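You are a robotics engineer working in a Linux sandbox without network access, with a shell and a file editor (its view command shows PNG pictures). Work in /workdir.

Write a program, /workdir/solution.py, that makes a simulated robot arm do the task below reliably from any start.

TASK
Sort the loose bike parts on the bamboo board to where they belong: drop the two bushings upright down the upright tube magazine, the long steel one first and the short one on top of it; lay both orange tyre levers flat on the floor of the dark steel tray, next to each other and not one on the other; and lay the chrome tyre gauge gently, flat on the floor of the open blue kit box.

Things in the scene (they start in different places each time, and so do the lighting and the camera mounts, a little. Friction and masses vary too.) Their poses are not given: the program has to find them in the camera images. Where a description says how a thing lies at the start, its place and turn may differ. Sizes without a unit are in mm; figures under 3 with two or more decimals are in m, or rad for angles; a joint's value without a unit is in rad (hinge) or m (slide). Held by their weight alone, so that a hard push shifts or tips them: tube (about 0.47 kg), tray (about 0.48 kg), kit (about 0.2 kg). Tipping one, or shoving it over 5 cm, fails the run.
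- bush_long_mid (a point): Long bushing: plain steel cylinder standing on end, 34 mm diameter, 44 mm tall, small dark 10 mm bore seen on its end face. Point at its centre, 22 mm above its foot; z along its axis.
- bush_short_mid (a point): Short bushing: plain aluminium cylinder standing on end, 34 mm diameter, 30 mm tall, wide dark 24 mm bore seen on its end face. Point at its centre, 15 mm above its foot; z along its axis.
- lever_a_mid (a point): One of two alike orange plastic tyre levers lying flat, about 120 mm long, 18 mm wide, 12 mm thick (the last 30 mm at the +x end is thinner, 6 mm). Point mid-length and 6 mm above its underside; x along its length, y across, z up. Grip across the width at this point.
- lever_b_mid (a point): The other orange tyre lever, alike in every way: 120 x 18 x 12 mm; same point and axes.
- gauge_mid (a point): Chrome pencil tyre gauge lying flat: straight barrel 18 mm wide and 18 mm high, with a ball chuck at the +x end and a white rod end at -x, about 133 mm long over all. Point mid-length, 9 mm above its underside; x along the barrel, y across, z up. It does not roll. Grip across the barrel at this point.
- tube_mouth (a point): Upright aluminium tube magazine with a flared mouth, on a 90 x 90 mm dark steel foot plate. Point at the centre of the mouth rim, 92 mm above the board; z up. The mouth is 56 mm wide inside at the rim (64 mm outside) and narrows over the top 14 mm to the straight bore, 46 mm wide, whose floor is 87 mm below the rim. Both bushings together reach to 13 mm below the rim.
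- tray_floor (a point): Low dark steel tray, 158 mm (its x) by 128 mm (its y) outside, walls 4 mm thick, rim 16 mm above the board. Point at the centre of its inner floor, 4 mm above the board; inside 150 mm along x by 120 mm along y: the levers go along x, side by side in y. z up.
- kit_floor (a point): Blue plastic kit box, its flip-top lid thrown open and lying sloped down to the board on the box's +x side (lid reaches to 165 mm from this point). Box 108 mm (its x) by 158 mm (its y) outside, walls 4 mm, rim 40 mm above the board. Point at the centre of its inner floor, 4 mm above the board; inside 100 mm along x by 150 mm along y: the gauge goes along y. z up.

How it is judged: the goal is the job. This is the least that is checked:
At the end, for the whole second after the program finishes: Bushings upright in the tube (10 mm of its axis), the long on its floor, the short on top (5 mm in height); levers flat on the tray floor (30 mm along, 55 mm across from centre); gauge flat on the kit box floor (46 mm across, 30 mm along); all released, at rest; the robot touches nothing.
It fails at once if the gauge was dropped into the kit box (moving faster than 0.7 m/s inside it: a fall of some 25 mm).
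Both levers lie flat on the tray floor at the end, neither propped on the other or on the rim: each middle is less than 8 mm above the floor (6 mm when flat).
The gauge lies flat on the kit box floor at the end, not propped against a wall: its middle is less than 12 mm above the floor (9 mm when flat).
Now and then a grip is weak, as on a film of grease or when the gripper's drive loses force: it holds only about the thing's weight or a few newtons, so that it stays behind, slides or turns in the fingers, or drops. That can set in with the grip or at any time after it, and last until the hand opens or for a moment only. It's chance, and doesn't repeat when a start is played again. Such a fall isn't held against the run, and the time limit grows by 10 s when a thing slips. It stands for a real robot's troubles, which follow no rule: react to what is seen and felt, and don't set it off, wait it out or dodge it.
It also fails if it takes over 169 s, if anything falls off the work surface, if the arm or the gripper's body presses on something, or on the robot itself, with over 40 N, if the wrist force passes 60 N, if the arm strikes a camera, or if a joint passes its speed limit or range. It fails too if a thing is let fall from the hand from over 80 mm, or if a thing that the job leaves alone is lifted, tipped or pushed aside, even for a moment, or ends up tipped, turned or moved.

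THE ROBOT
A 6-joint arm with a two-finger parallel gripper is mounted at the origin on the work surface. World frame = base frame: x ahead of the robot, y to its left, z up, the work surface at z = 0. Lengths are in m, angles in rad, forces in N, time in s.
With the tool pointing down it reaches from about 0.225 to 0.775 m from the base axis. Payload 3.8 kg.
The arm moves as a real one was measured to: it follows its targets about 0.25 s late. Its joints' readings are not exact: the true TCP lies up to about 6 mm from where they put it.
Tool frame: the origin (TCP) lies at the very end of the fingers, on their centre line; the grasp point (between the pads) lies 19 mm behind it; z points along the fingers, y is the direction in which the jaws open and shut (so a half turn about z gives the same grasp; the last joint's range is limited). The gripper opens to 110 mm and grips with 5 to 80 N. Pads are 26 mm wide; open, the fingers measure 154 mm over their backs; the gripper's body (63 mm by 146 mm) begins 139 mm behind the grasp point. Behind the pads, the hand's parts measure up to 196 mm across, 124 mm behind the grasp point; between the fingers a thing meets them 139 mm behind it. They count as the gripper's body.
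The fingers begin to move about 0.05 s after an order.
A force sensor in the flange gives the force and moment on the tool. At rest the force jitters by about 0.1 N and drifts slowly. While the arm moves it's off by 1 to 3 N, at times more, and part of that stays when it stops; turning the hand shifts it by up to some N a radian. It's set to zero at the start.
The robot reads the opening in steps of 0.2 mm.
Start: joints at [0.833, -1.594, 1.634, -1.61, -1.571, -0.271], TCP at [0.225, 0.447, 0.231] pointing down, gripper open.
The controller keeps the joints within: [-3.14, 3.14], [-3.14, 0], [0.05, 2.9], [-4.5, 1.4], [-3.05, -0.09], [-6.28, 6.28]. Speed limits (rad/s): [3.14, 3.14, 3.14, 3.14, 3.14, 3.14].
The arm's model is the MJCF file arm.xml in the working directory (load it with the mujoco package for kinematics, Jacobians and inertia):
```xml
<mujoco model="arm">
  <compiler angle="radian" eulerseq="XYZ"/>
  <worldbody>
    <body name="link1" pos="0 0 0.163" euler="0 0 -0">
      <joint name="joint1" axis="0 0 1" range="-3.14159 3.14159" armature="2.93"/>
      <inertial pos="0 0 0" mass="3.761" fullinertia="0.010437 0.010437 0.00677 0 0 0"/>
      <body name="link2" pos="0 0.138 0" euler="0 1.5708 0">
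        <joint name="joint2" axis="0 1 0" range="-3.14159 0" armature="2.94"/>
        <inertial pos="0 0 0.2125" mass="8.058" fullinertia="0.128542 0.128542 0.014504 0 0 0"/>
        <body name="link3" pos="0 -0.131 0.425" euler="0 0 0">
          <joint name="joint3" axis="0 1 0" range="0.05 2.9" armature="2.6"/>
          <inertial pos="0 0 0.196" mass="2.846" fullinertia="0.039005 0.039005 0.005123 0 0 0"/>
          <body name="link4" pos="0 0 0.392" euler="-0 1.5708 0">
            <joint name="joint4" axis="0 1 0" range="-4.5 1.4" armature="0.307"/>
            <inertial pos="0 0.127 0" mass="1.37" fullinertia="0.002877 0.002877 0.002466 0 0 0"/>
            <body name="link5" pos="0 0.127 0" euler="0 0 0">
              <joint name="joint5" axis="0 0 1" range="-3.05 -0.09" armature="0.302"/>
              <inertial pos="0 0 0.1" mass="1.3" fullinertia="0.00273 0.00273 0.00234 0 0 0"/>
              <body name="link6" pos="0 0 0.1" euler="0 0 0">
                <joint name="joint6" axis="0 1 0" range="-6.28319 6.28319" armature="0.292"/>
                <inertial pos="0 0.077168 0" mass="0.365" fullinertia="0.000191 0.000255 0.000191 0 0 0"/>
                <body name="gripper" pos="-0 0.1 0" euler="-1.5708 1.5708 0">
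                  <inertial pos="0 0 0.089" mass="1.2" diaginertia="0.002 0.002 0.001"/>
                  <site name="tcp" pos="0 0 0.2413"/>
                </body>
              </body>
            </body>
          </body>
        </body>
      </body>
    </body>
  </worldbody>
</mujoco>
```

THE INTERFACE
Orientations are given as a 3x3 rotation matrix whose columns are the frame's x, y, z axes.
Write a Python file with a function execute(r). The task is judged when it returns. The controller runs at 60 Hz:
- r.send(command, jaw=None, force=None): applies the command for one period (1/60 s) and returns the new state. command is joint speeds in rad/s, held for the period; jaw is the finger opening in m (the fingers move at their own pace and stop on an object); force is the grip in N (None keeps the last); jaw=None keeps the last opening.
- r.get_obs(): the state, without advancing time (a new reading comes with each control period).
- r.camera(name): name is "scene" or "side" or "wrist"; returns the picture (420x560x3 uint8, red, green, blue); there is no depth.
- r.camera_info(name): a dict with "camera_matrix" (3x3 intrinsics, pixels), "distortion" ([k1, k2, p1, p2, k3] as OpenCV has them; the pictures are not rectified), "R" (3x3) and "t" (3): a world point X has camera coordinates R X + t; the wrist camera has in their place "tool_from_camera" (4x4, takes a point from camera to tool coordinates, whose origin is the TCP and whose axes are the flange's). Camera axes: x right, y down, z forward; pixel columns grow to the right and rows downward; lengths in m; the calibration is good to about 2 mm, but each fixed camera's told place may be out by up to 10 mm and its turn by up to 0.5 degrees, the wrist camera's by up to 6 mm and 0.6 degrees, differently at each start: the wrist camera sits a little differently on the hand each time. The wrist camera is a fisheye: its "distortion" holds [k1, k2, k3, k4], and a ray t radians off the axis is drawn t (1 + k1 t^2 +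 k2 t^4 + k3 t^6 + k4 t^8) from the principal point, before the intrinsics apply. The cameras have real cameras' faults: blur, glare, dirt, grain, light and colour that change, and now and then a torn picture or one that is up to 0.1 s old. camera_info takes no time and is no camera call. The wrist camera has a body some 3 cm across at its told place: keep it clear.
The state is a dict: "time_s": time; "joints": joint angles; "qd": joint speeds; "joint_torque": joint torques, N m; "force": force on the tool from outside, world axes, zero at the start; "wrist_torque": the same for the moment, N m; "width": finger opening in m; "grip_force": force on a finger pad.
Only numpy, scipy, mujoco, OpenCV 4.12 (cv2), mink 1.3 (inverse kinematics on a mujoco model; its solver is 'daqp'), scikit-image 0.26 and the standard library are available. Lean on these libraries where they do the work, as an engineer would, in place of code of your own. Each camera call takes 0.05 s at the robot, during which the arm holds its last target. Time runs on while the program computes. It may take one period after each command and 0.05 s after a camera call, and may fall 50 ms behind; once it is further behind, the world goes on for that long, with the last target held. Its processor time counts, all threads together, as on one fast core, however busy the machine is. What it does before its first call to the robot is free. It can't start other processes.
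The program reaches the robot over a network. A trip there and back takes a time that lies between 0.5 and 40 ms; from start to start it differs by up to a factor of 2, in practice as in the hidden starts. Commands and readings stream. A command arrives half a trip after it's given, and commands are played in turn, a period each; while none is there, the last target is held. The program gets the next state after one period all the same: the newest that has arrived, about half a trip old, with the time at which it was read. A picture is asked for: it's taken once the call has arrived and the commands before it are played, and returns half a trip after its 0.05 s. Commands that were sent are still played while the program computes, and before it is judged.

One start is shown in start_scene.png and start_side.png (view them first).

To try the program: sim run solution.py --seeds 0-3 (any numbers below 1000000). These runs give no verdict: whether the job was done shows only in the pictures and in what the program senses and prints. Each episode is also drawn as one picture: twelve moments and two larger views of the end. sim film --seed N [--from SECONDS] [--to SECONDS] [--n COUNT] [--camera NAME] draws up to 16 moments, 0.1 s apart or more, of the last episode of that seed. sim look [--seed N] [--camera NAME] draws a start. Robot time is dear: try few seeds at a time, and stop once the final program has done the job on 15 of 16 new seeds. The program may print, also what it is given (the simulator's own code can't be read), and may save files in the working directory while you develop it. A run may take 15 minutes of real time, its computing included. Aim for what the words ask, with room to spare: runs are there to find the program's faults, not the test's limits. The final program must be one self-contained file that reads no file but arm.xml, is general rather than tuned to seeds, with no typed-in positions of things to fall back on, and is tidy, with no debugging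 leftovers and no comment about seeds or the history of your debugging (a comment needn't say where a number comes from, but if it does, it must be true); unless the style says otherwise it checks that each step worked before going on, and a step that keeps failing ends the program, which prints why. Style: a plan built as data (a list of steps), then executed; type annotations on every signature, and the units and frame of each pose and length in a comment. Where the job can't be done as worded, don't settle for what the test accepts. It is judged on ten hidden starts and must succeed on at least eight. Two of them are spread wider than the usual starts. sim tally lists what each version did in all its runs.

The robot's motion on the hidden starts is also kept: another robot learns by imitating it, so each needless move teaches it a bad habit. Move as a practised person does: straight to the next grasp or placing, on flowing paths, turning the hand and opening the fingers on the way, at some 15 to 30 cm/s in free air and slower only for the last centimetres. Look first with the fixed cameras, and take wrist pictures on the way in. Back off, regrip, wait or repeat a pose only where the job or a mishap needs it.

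View /workdir/start_scene.png

View /workdir/start_side.png

```bash
cd /workdir; ls -la; cat arm.xml | head -5; sim --help; sim run --help; sim look --help; sim film --help; nproc; python -V
```

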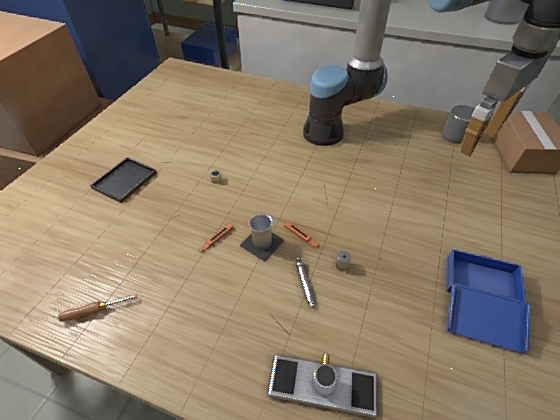

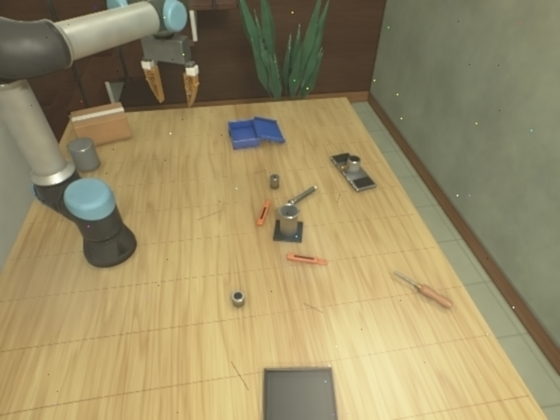

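```text
total 596
drwxr-xr-x  3 agent agent   4096 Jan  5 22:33 .
drwxr-xr-x 23 root  root    4096 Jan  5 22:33 ..
-rw-r--r--  1 agent agent   1907 Jan  1  1970 arm.xml
drwxr-xr-x  2 agent agent   4096 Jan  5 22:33 pics
-rw-r--r--  1 agent agent 338134 Jan  1  1970 start_scene.png
-rw-r--r--  1 agent agent 253172 Jan  1  1970 start_side.png
<mujoco model="arm">
  <compiler angle="radian" eulerseq="XYZ"/>
  <worldbody>
    <body name="link1" pos="0 0 0.163" euler="0 0 -0">
      <joint name="joint1" axis="0 0 1" range="-3.14159 3.14159" armature="2.93"/>
usage: sim [-h] {run,look,film,tally} ...

positional arguments:
  {run,look,film,tally}

options:
  -h, --help            show this help message and exit
usage: sim run [-h] [--seeds SEEDS] [--film] program

positional arguments:
  program

options:
  -h, --help     show this help message and exit
  --seeds SEEDS
  --film
usage: sim look [-h] [--seed SEED] [--camera CAMERA]

options:
  -h, --help       show this help message and exit
  --seed SEED
  --camera CAMERA
usage: sim film [-h] [--seed SEED] [--from START] [--to STOP] [--n N]
                [--camera CAMERA]

options:
  -h, --help       show this help message and exit
  --seed SEED
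  --from START
  --to STOP
  --n N
  --camera CAMERA
4
Python 3.13.15
```

```bash
cd /workdir; ls pics; for s in 1 2; do time sim look --seed $s; done; sim look --seed 1 --camera wrist; ls pics; sim tally
```

```text
picture: /workdir/pics/look_1.png
picture: /workdir/pics/look_2.png
picture: /workdir/pics/look_3.png
look_1.png
look_2.png
look_3.png
no runs yet

real	0m1.480s
user	0m0.020s
sys	0m0.004s

real	0m1.328s
user	0m0.012s
sys	0m0.012s
```

View /workdir/pics/look_1.png

View /workdir/pics/look_2.png

View /workdir/pics/look_3.png

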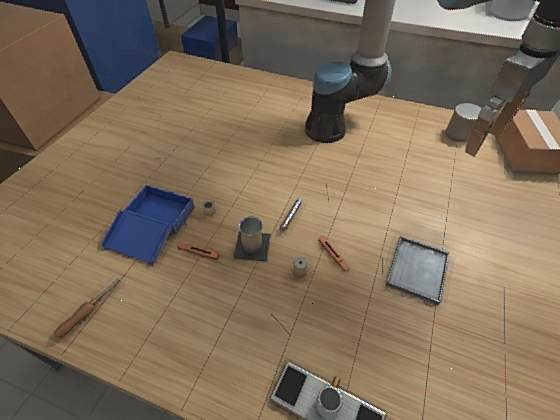

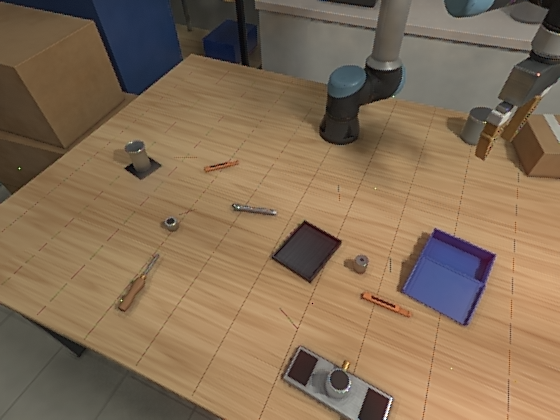

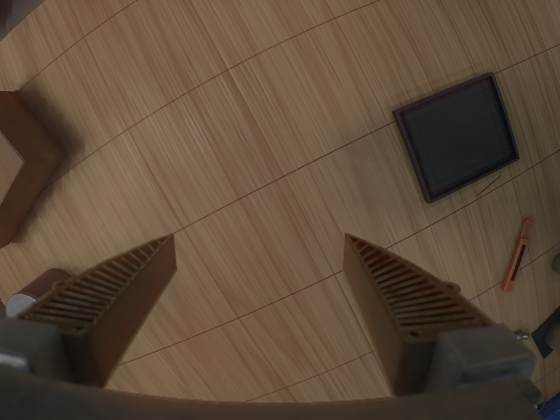

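```bash
cd /workdir; mkdir -p data dev; cat > dev/probe.py <<'E'
import numpy as np, pickle, time, hashlib
def execute(r):
    d={'obs':r.get_obs()}
    for n in ('scene','side','wrist'):
        d[n+'_info']=r.camera_info(n)
        d[n]=[r.camera(n) for _ in range(3)]
    name='data/p_%d.pkl'%time.time_ns()
    pickle.dump(d,open(name,'wb'))
    print(name)
    np.set_printoptions(precision=4,suppress=True)
    print(d['obs'])
    for n in ('scene','side','wrist'): print(d[n+'_info'])
E
time sim run dev/probe.py --seeds 0-1; ls data pics
```

```text
seed 0: ran (2.02 s)
  peaks (forces smoothed over 0.04 s; joint_speed as a share of its limit): {'wrist_N': 0.03, 'joint_speed': 0.0}
  printed:
    data/p_1799188451192017050.pkl
    {'time_s': 0.0, 'joints': array([ 0.8327, -1.5943,  1.6338, -1.6103, -1.5708, -0.2713]), 'qd': array([ 0.001 , -0.0003, -0.0013, -0.0013, -0.0008, -0.0006]), 'joint_torque': array([  0.0252, -23.3476, -24.556 ,  -2.84  ,  -0.0137,   0.0125]), 'force': array([0., 0., 0.]), 'wrist_torque': array([-0.    , -0.0007,  0.0004]), 'grip_force': 0.0, 'width': 0.1104}
    {'camera_matrix': array([[358.575 ,   0.    , 277.1375],
           [  0.    , 358.575 , 215.0125],
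           [  0.    ,   0.    ,   1.    ]]), 'distortion': array([0.05, 0.  , 0.  , 0.  , 0.  ]), 'R': array([[-0.4135,  0.9104,  0.0102],
           [ 0.705 ,  0.3273, -0.6292],
           [-0.5762, -0.253 , -0.7771]]), 't': array([ 0.2014, -0.3034,  1.3429])}
    {'camera_matrix': array([[384.8017,   0.    , 279.5   ],
           [  0.    , 384.8017, 209.5   ],
           [  0.    ,   0.    ,   1.    ]]), 'distortion': array([-0.05,  0.06,  0.  ,  0.  ,  0.  ]), 'R': array([[ 0.9887, -0.15  ,  0.0031],
           [-0.1   , -0.6737, -0.7322],
           [ 0.1119,  0.7236, -0.6811]]), 't': array([-0.5105,  0.1051,  1.1423])}
    {'camera_matrix': array([[366.8875,   0.    , 279.5   ],
           [  0.    , 366.625 , 209.5   ],
           [  0.    ,   0.    ,   1.    ]]), 'distortion': array([-0.012,  0.   ,  0.   ,  0.   ]), 'tool_from_camera': array([[ 0.0009,  0.9702,  0.2424, -0.0811],
           [-1.    ,  0.0008,  0.0007, -0.0089],
           [ 0.0004, -0.2424,  0.9702, -0.2212],
           [ 0.    ,  0.    ,  0.    ,  1.    ]])}
seed 1: ran (1.99 s)
  peaks (forces smoothed over 0.04 s; joint_speed as a share of its limit): {'wrist_N': 0.03, 'joint_speed': 0.0}
  printed:
    data/p_1799188450768997438.pkl
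    {'time_s': 0.0, 'joints': array([ 0.8327, -1.5943,  1.6338, -1.6103, -1.5708, -0.2713]), 'qd': array([-0.0001,  0.0005, -0.001 , -0.0007,  0.0023,  0.0008]), 'joint_torque': array([  0.032 , -23.3888, -24.5405,  -2.8354,   0.0209,   0.0292]), 'force': array([0., 0., 0.]), 'wrist_torque': array([0.0081, 0.0054, 0.003 ]), 'grip_force': 0.0, 'width': 0.1104}
    {'camera_matrix': array([[358.575 ,   0.    , 277.1375],
           [  0.    , 358.575 , 215.0125],
           [  0.    ,   0.    ,   1.    ]]), 'distortion': array([0.05, 0.  , 0.  , 0.  , 0.  ]), 'R': array([[-0.3719,  0.9282,  0.0078],
           [ 0.7137,  0.2913, -0.637 ],
           [-0.5936, -0.2314, -0.7708]]), 't': array([ 0.1751, -0.3211,  1.3161])}
    {'camera_matrix': array([[384.8017,   0.    , 279.5   ],
           [  0.    , 384.8017, 209.5   ],
           [  0.    ,   0.    ,   1.    ]]), 'distortion': array([-0.05,  0.06,  0.  ,  0.  ,  0.  ]), 'R': array([[ 0.9843, -0.1753, -0.0219],
           [-0.1368, -0.6779, -0.7223],
           [ 0.1118,  0.714 , -0.6912]]), 't': array([-0.5054,  0.1276,  1.1434])}
    {'camera_matrix': array([[366.8875,   0.    , 279.5   ],
           [  0.    , 366.625 , 209.5   ],
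           [  0.    ,   0.    ,   1.    ]]), 'distortion': array([-0.012,  0.   ,  0.   ,  0.   ]), 'tool_from_camera': array([[ 0.0009,  0.9702,  0.2424, -0.0811],
           [-1.    ,  0.0008,  0.0007, -0.0089],
           [ 0.0004, -0.2424,  0.9702, -0.2212],
           [ 0.    ,  0.    ,  0.    ,  1.    ]])}
2 run
data:
p_1799188450768997438.pkl
p_1799188451192017050.pkl

pics:
look_1.png
look_2.png
look_3.png

real	0m3.446s
user	0m0.025s
sys	0m0.000s
```

```bash
cd /workdir; mv data/p_1799188451192017050.pkl data/s0.pkl; mv data/p_1799188450768997438.pkl data/s1.pkl
cat > dev/probe.py <<'E'
import numpy as np, pickle, time
def execute(r):
    d={'obs':r.get_obs()}
    for n,k in (('scene',3),('side',3),('wrist',1)):
        d[n+'_info']=r.camera_info(n)
        d[n]=[r.camera(n) for _ in range(k)]
    pickle.dump(d,open('data/last.pkl','wb'))
E
for s in $(seq 2 19); do sim run dev/probe.py --seeds $s | head -1; mv data/last.pkl data/s$s.pkl; done
cat > dev/mont.py <<'E'
import pickle,cv2,numpy as np
for cam in ('scene','side'):
  for k in range(2):
    ims=[pickle.load(open(f'data/s{s}.pkl','rb'))[cam][0] for s in range(2+k*9,11+k*9)]
    cv2.imwrite(f'pics/m_{cam}{k}.png',np.vstack([np.hstack(ims[i*3:i*3+3]) for i in range(3)])[...,::-1])
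E
python dev/mont.py; ls pics
```

View /workdir/pics/m_scene0.png

View /workdir/pics/m_side0.png

View /workdir/pics/m_scene1.png

View /workdir/pics/m_side1.png

```text
seed 2: ran (1.81 s)
seed 3: ran (1.78 s)
seed 4: ran (1.9 s)
seed 5: ran (1.9 s)
seed 6: ran (1.84 s)
seed 7: ran (1.8 s)
seed 8: ran (1.86 s)
seed 9: ran (1.82 s)
seed 10: ran (1.88 s)
seed 11: ran (1.82 s)
seed 12: ran (1.83 s)
seed 13: ran (1.85 s)
seed 14: ran (1.9 s)
seed 15: ran (1.86 s)
seed 16: ran (1.81 s)
seed 17: ran (1.85 s)
seed 18: ran (1.8 s)
seed 19: ran (1.85 s)
look_1.png
look_2.png
look_3.png
m_scene0.png
m_scene1.png
m_side0.png
m_side1.png
```

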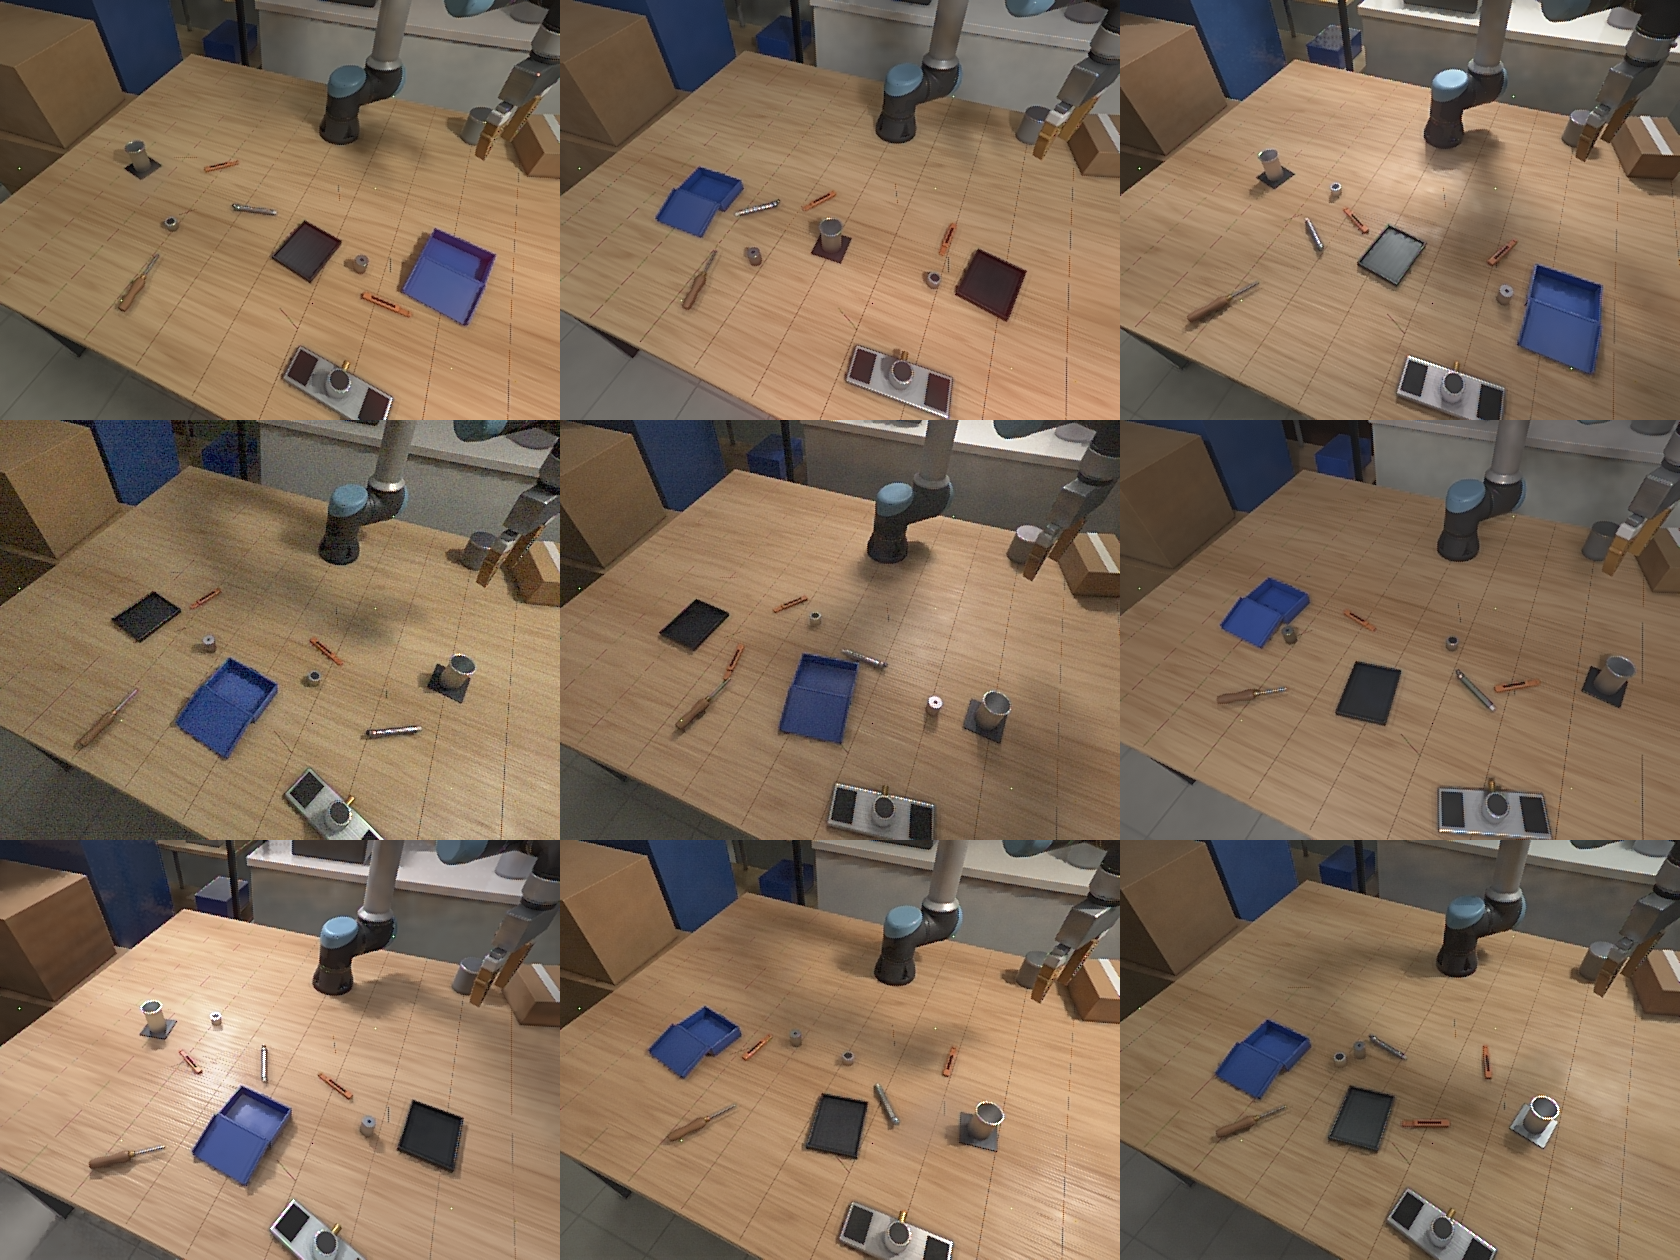

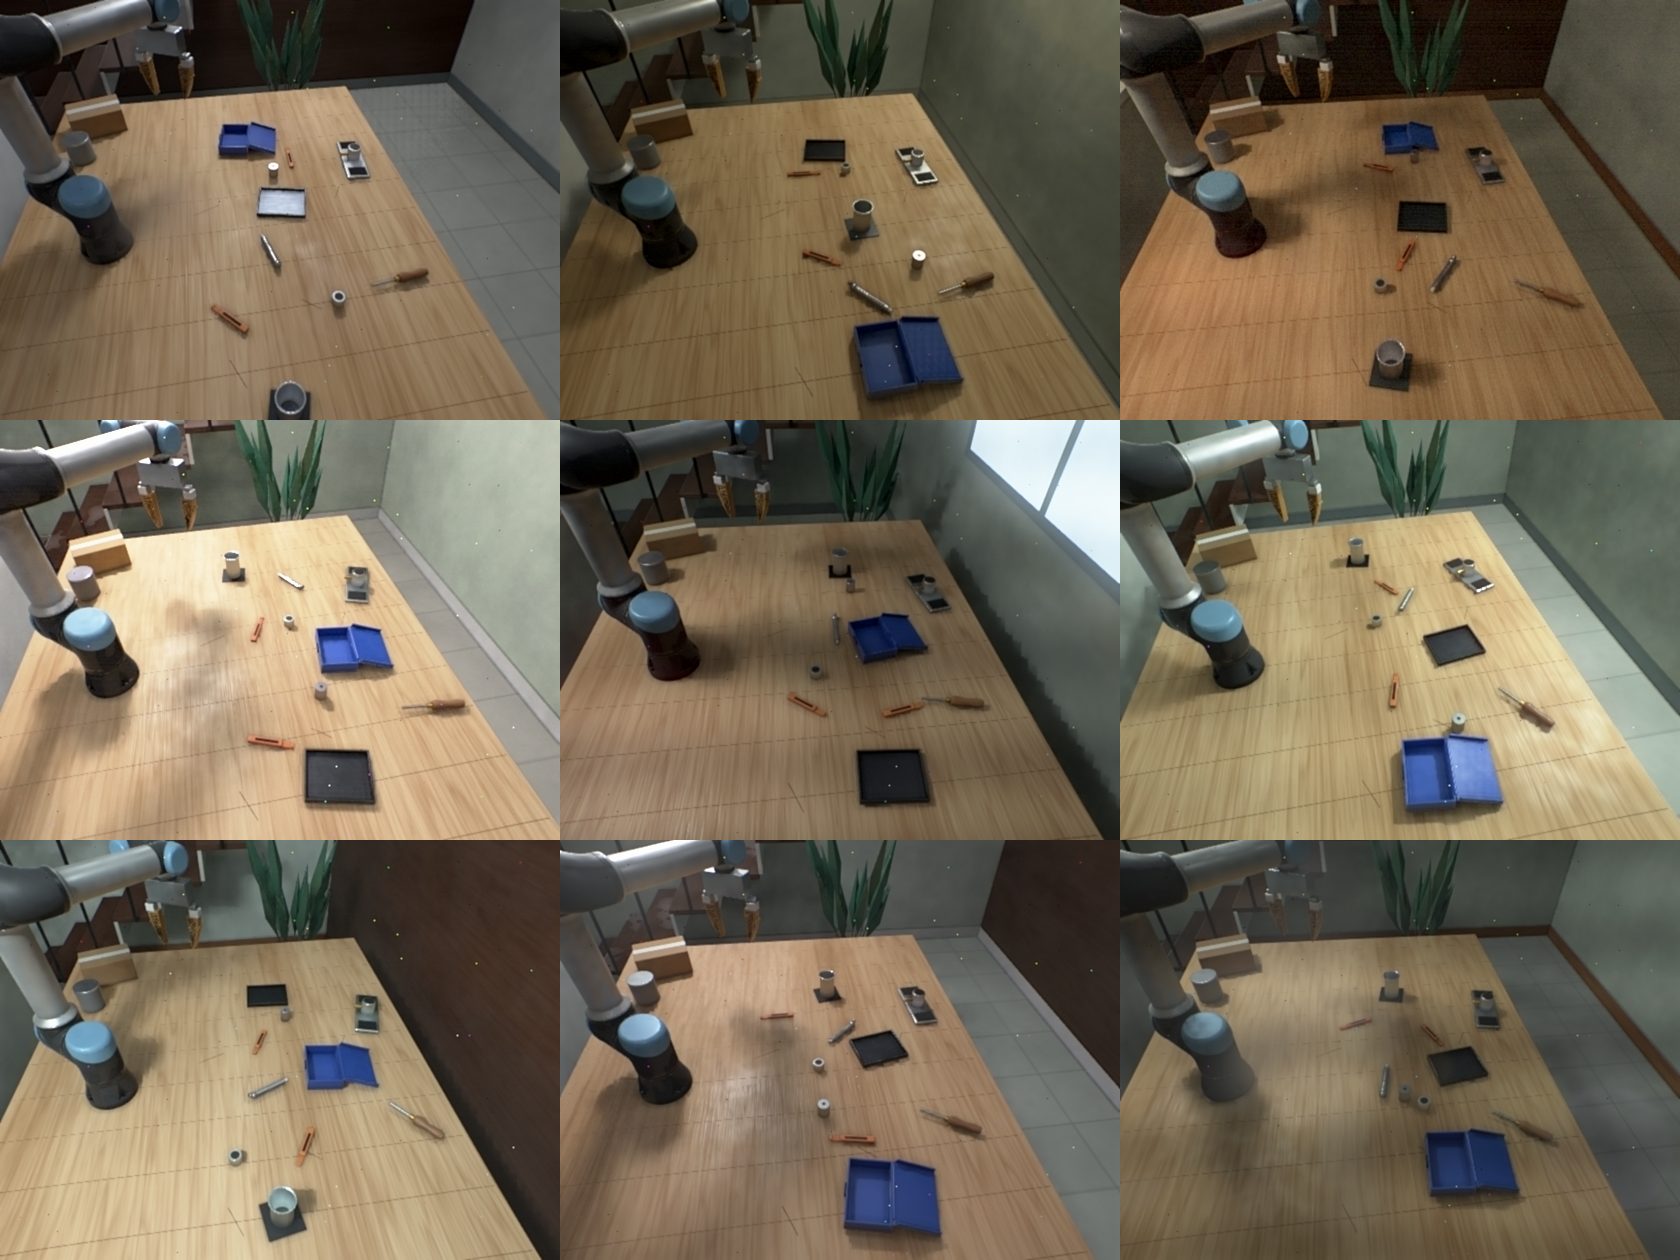

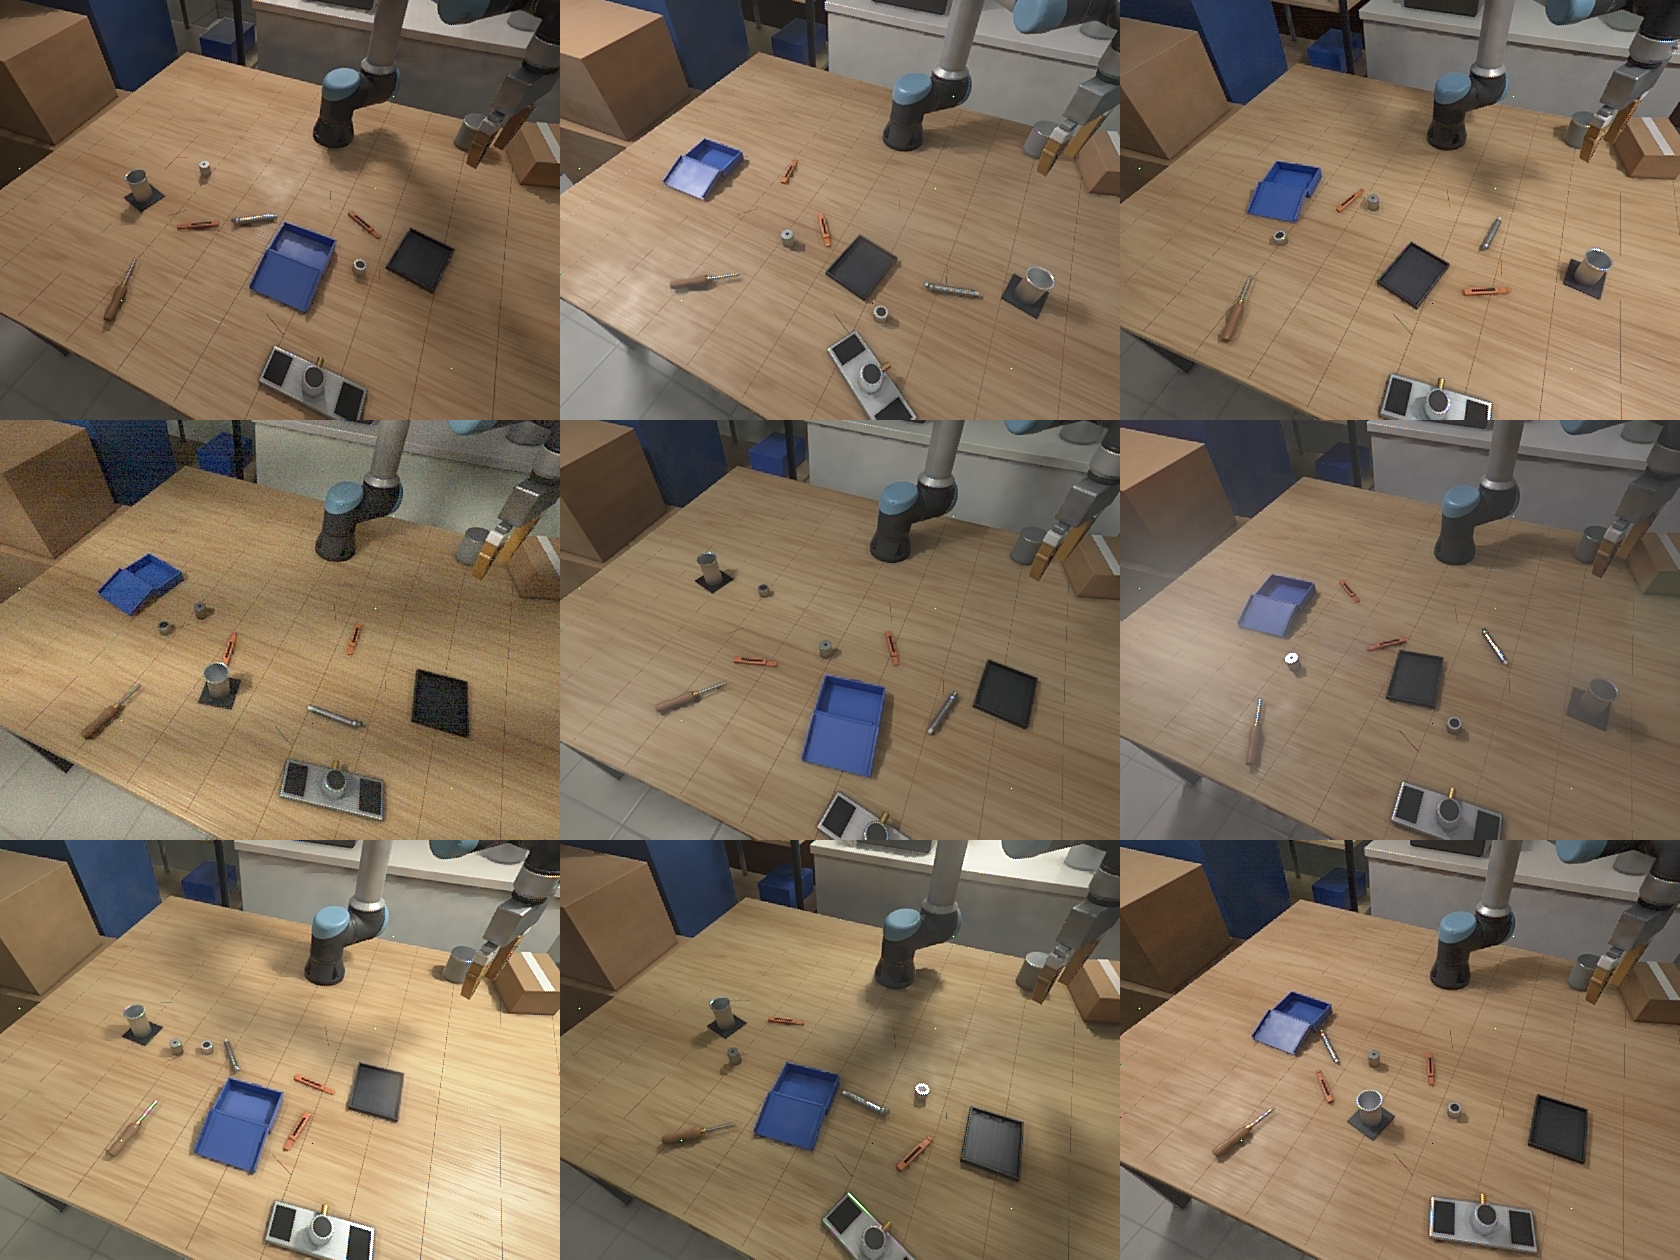

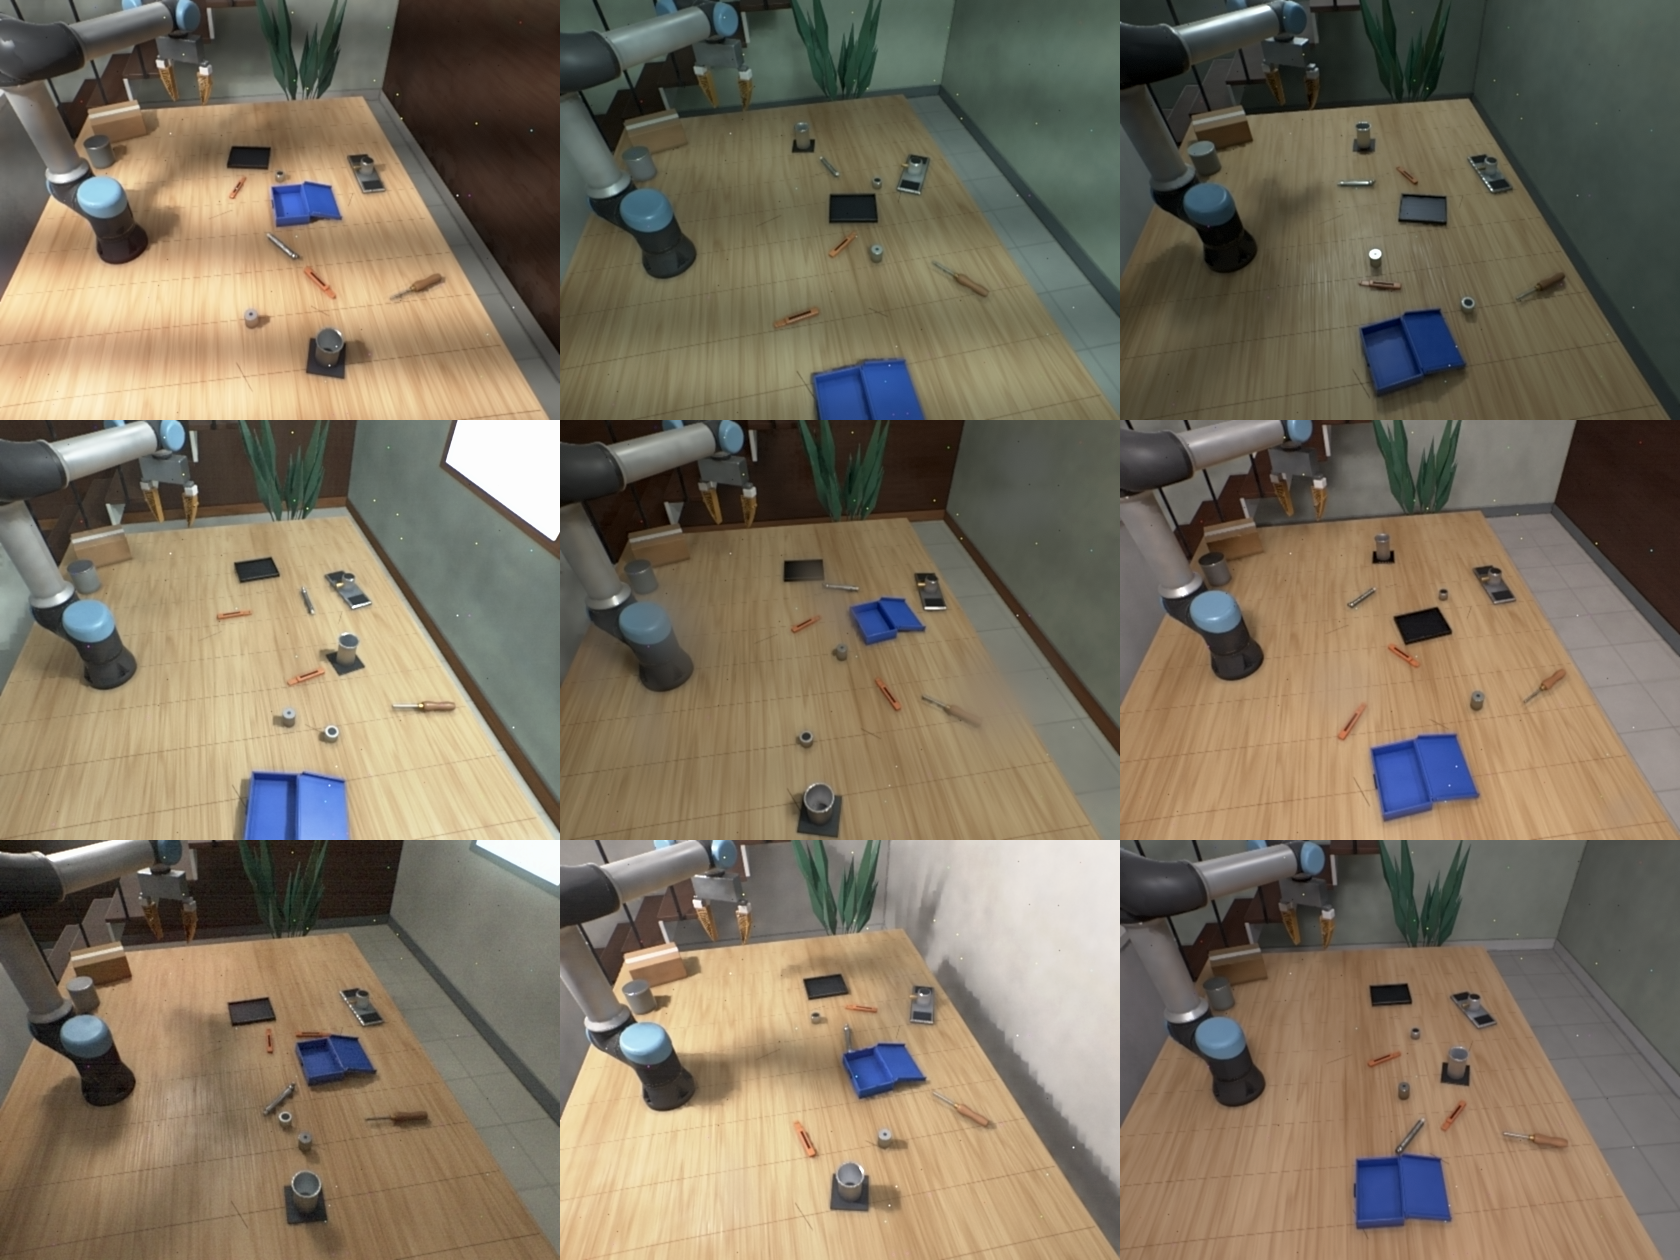

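```bash
cd /workdir; cat > dev/rect.py <<'E'
import pickle,cv2,numpy as np,sys
def rect(d,cam,z=0.01,res=.002):
    i=d[cam+'_info']
    xs=np.arange(.2,.9,res); ys=np.arange(-.65,.65,res)
    X,Y=np.meshgrid(xs,ys,indexing='ij')
    P=np.stack([X,Y,X*0+z],-1)@i['R'].T+i['t']
    p=P[...,:2]/P[...,2:]; r2=(p**2).sum(-1,keepdims=True); k=i['distortion']
    p=p*(1+k[0]*r2+k[1]*r2**2); K=i['camera_matrix']
    uv=(p*K[0,0]+K[:2,2]).astype(np.float32)
    im=np.median(np.array(d[cam]),0).astype(np.uint8)
    return cv2.remap(im,uv,None,cv2.INTER_CUBIC)
rows=[]
for s in map(int,sys.argv[1:]):
    d=pickle.load(open(f'data/s{s}.pkl','rb'))
    for c in('scene','side'):
        a=rect(d,c)
        f=np.log(cv2.GaussianBlur(a.astype(np.float32),(0,0),1)+8)
        bg=np.log(cv2.medianBlur(a,121).astype(np.float32)+8)
        g=f-bg
        grey=(g[...,2]-g[...,0]); red=(g[...,0]-g[...,1])+.35*grey
        v=lambda x:np.repeat(np.clip(x,0,255).astype(np.uint8)[...,None],3,2)
        rows.append(np.hstack([a,v(80+grey*250),v(80+red*600)]))
cv2.imwrite('pics/r.png',np.vstack(rows)[...,::-1])
E
python dev/rect.py 10 16 8
```

View /workdir/pics/r.png

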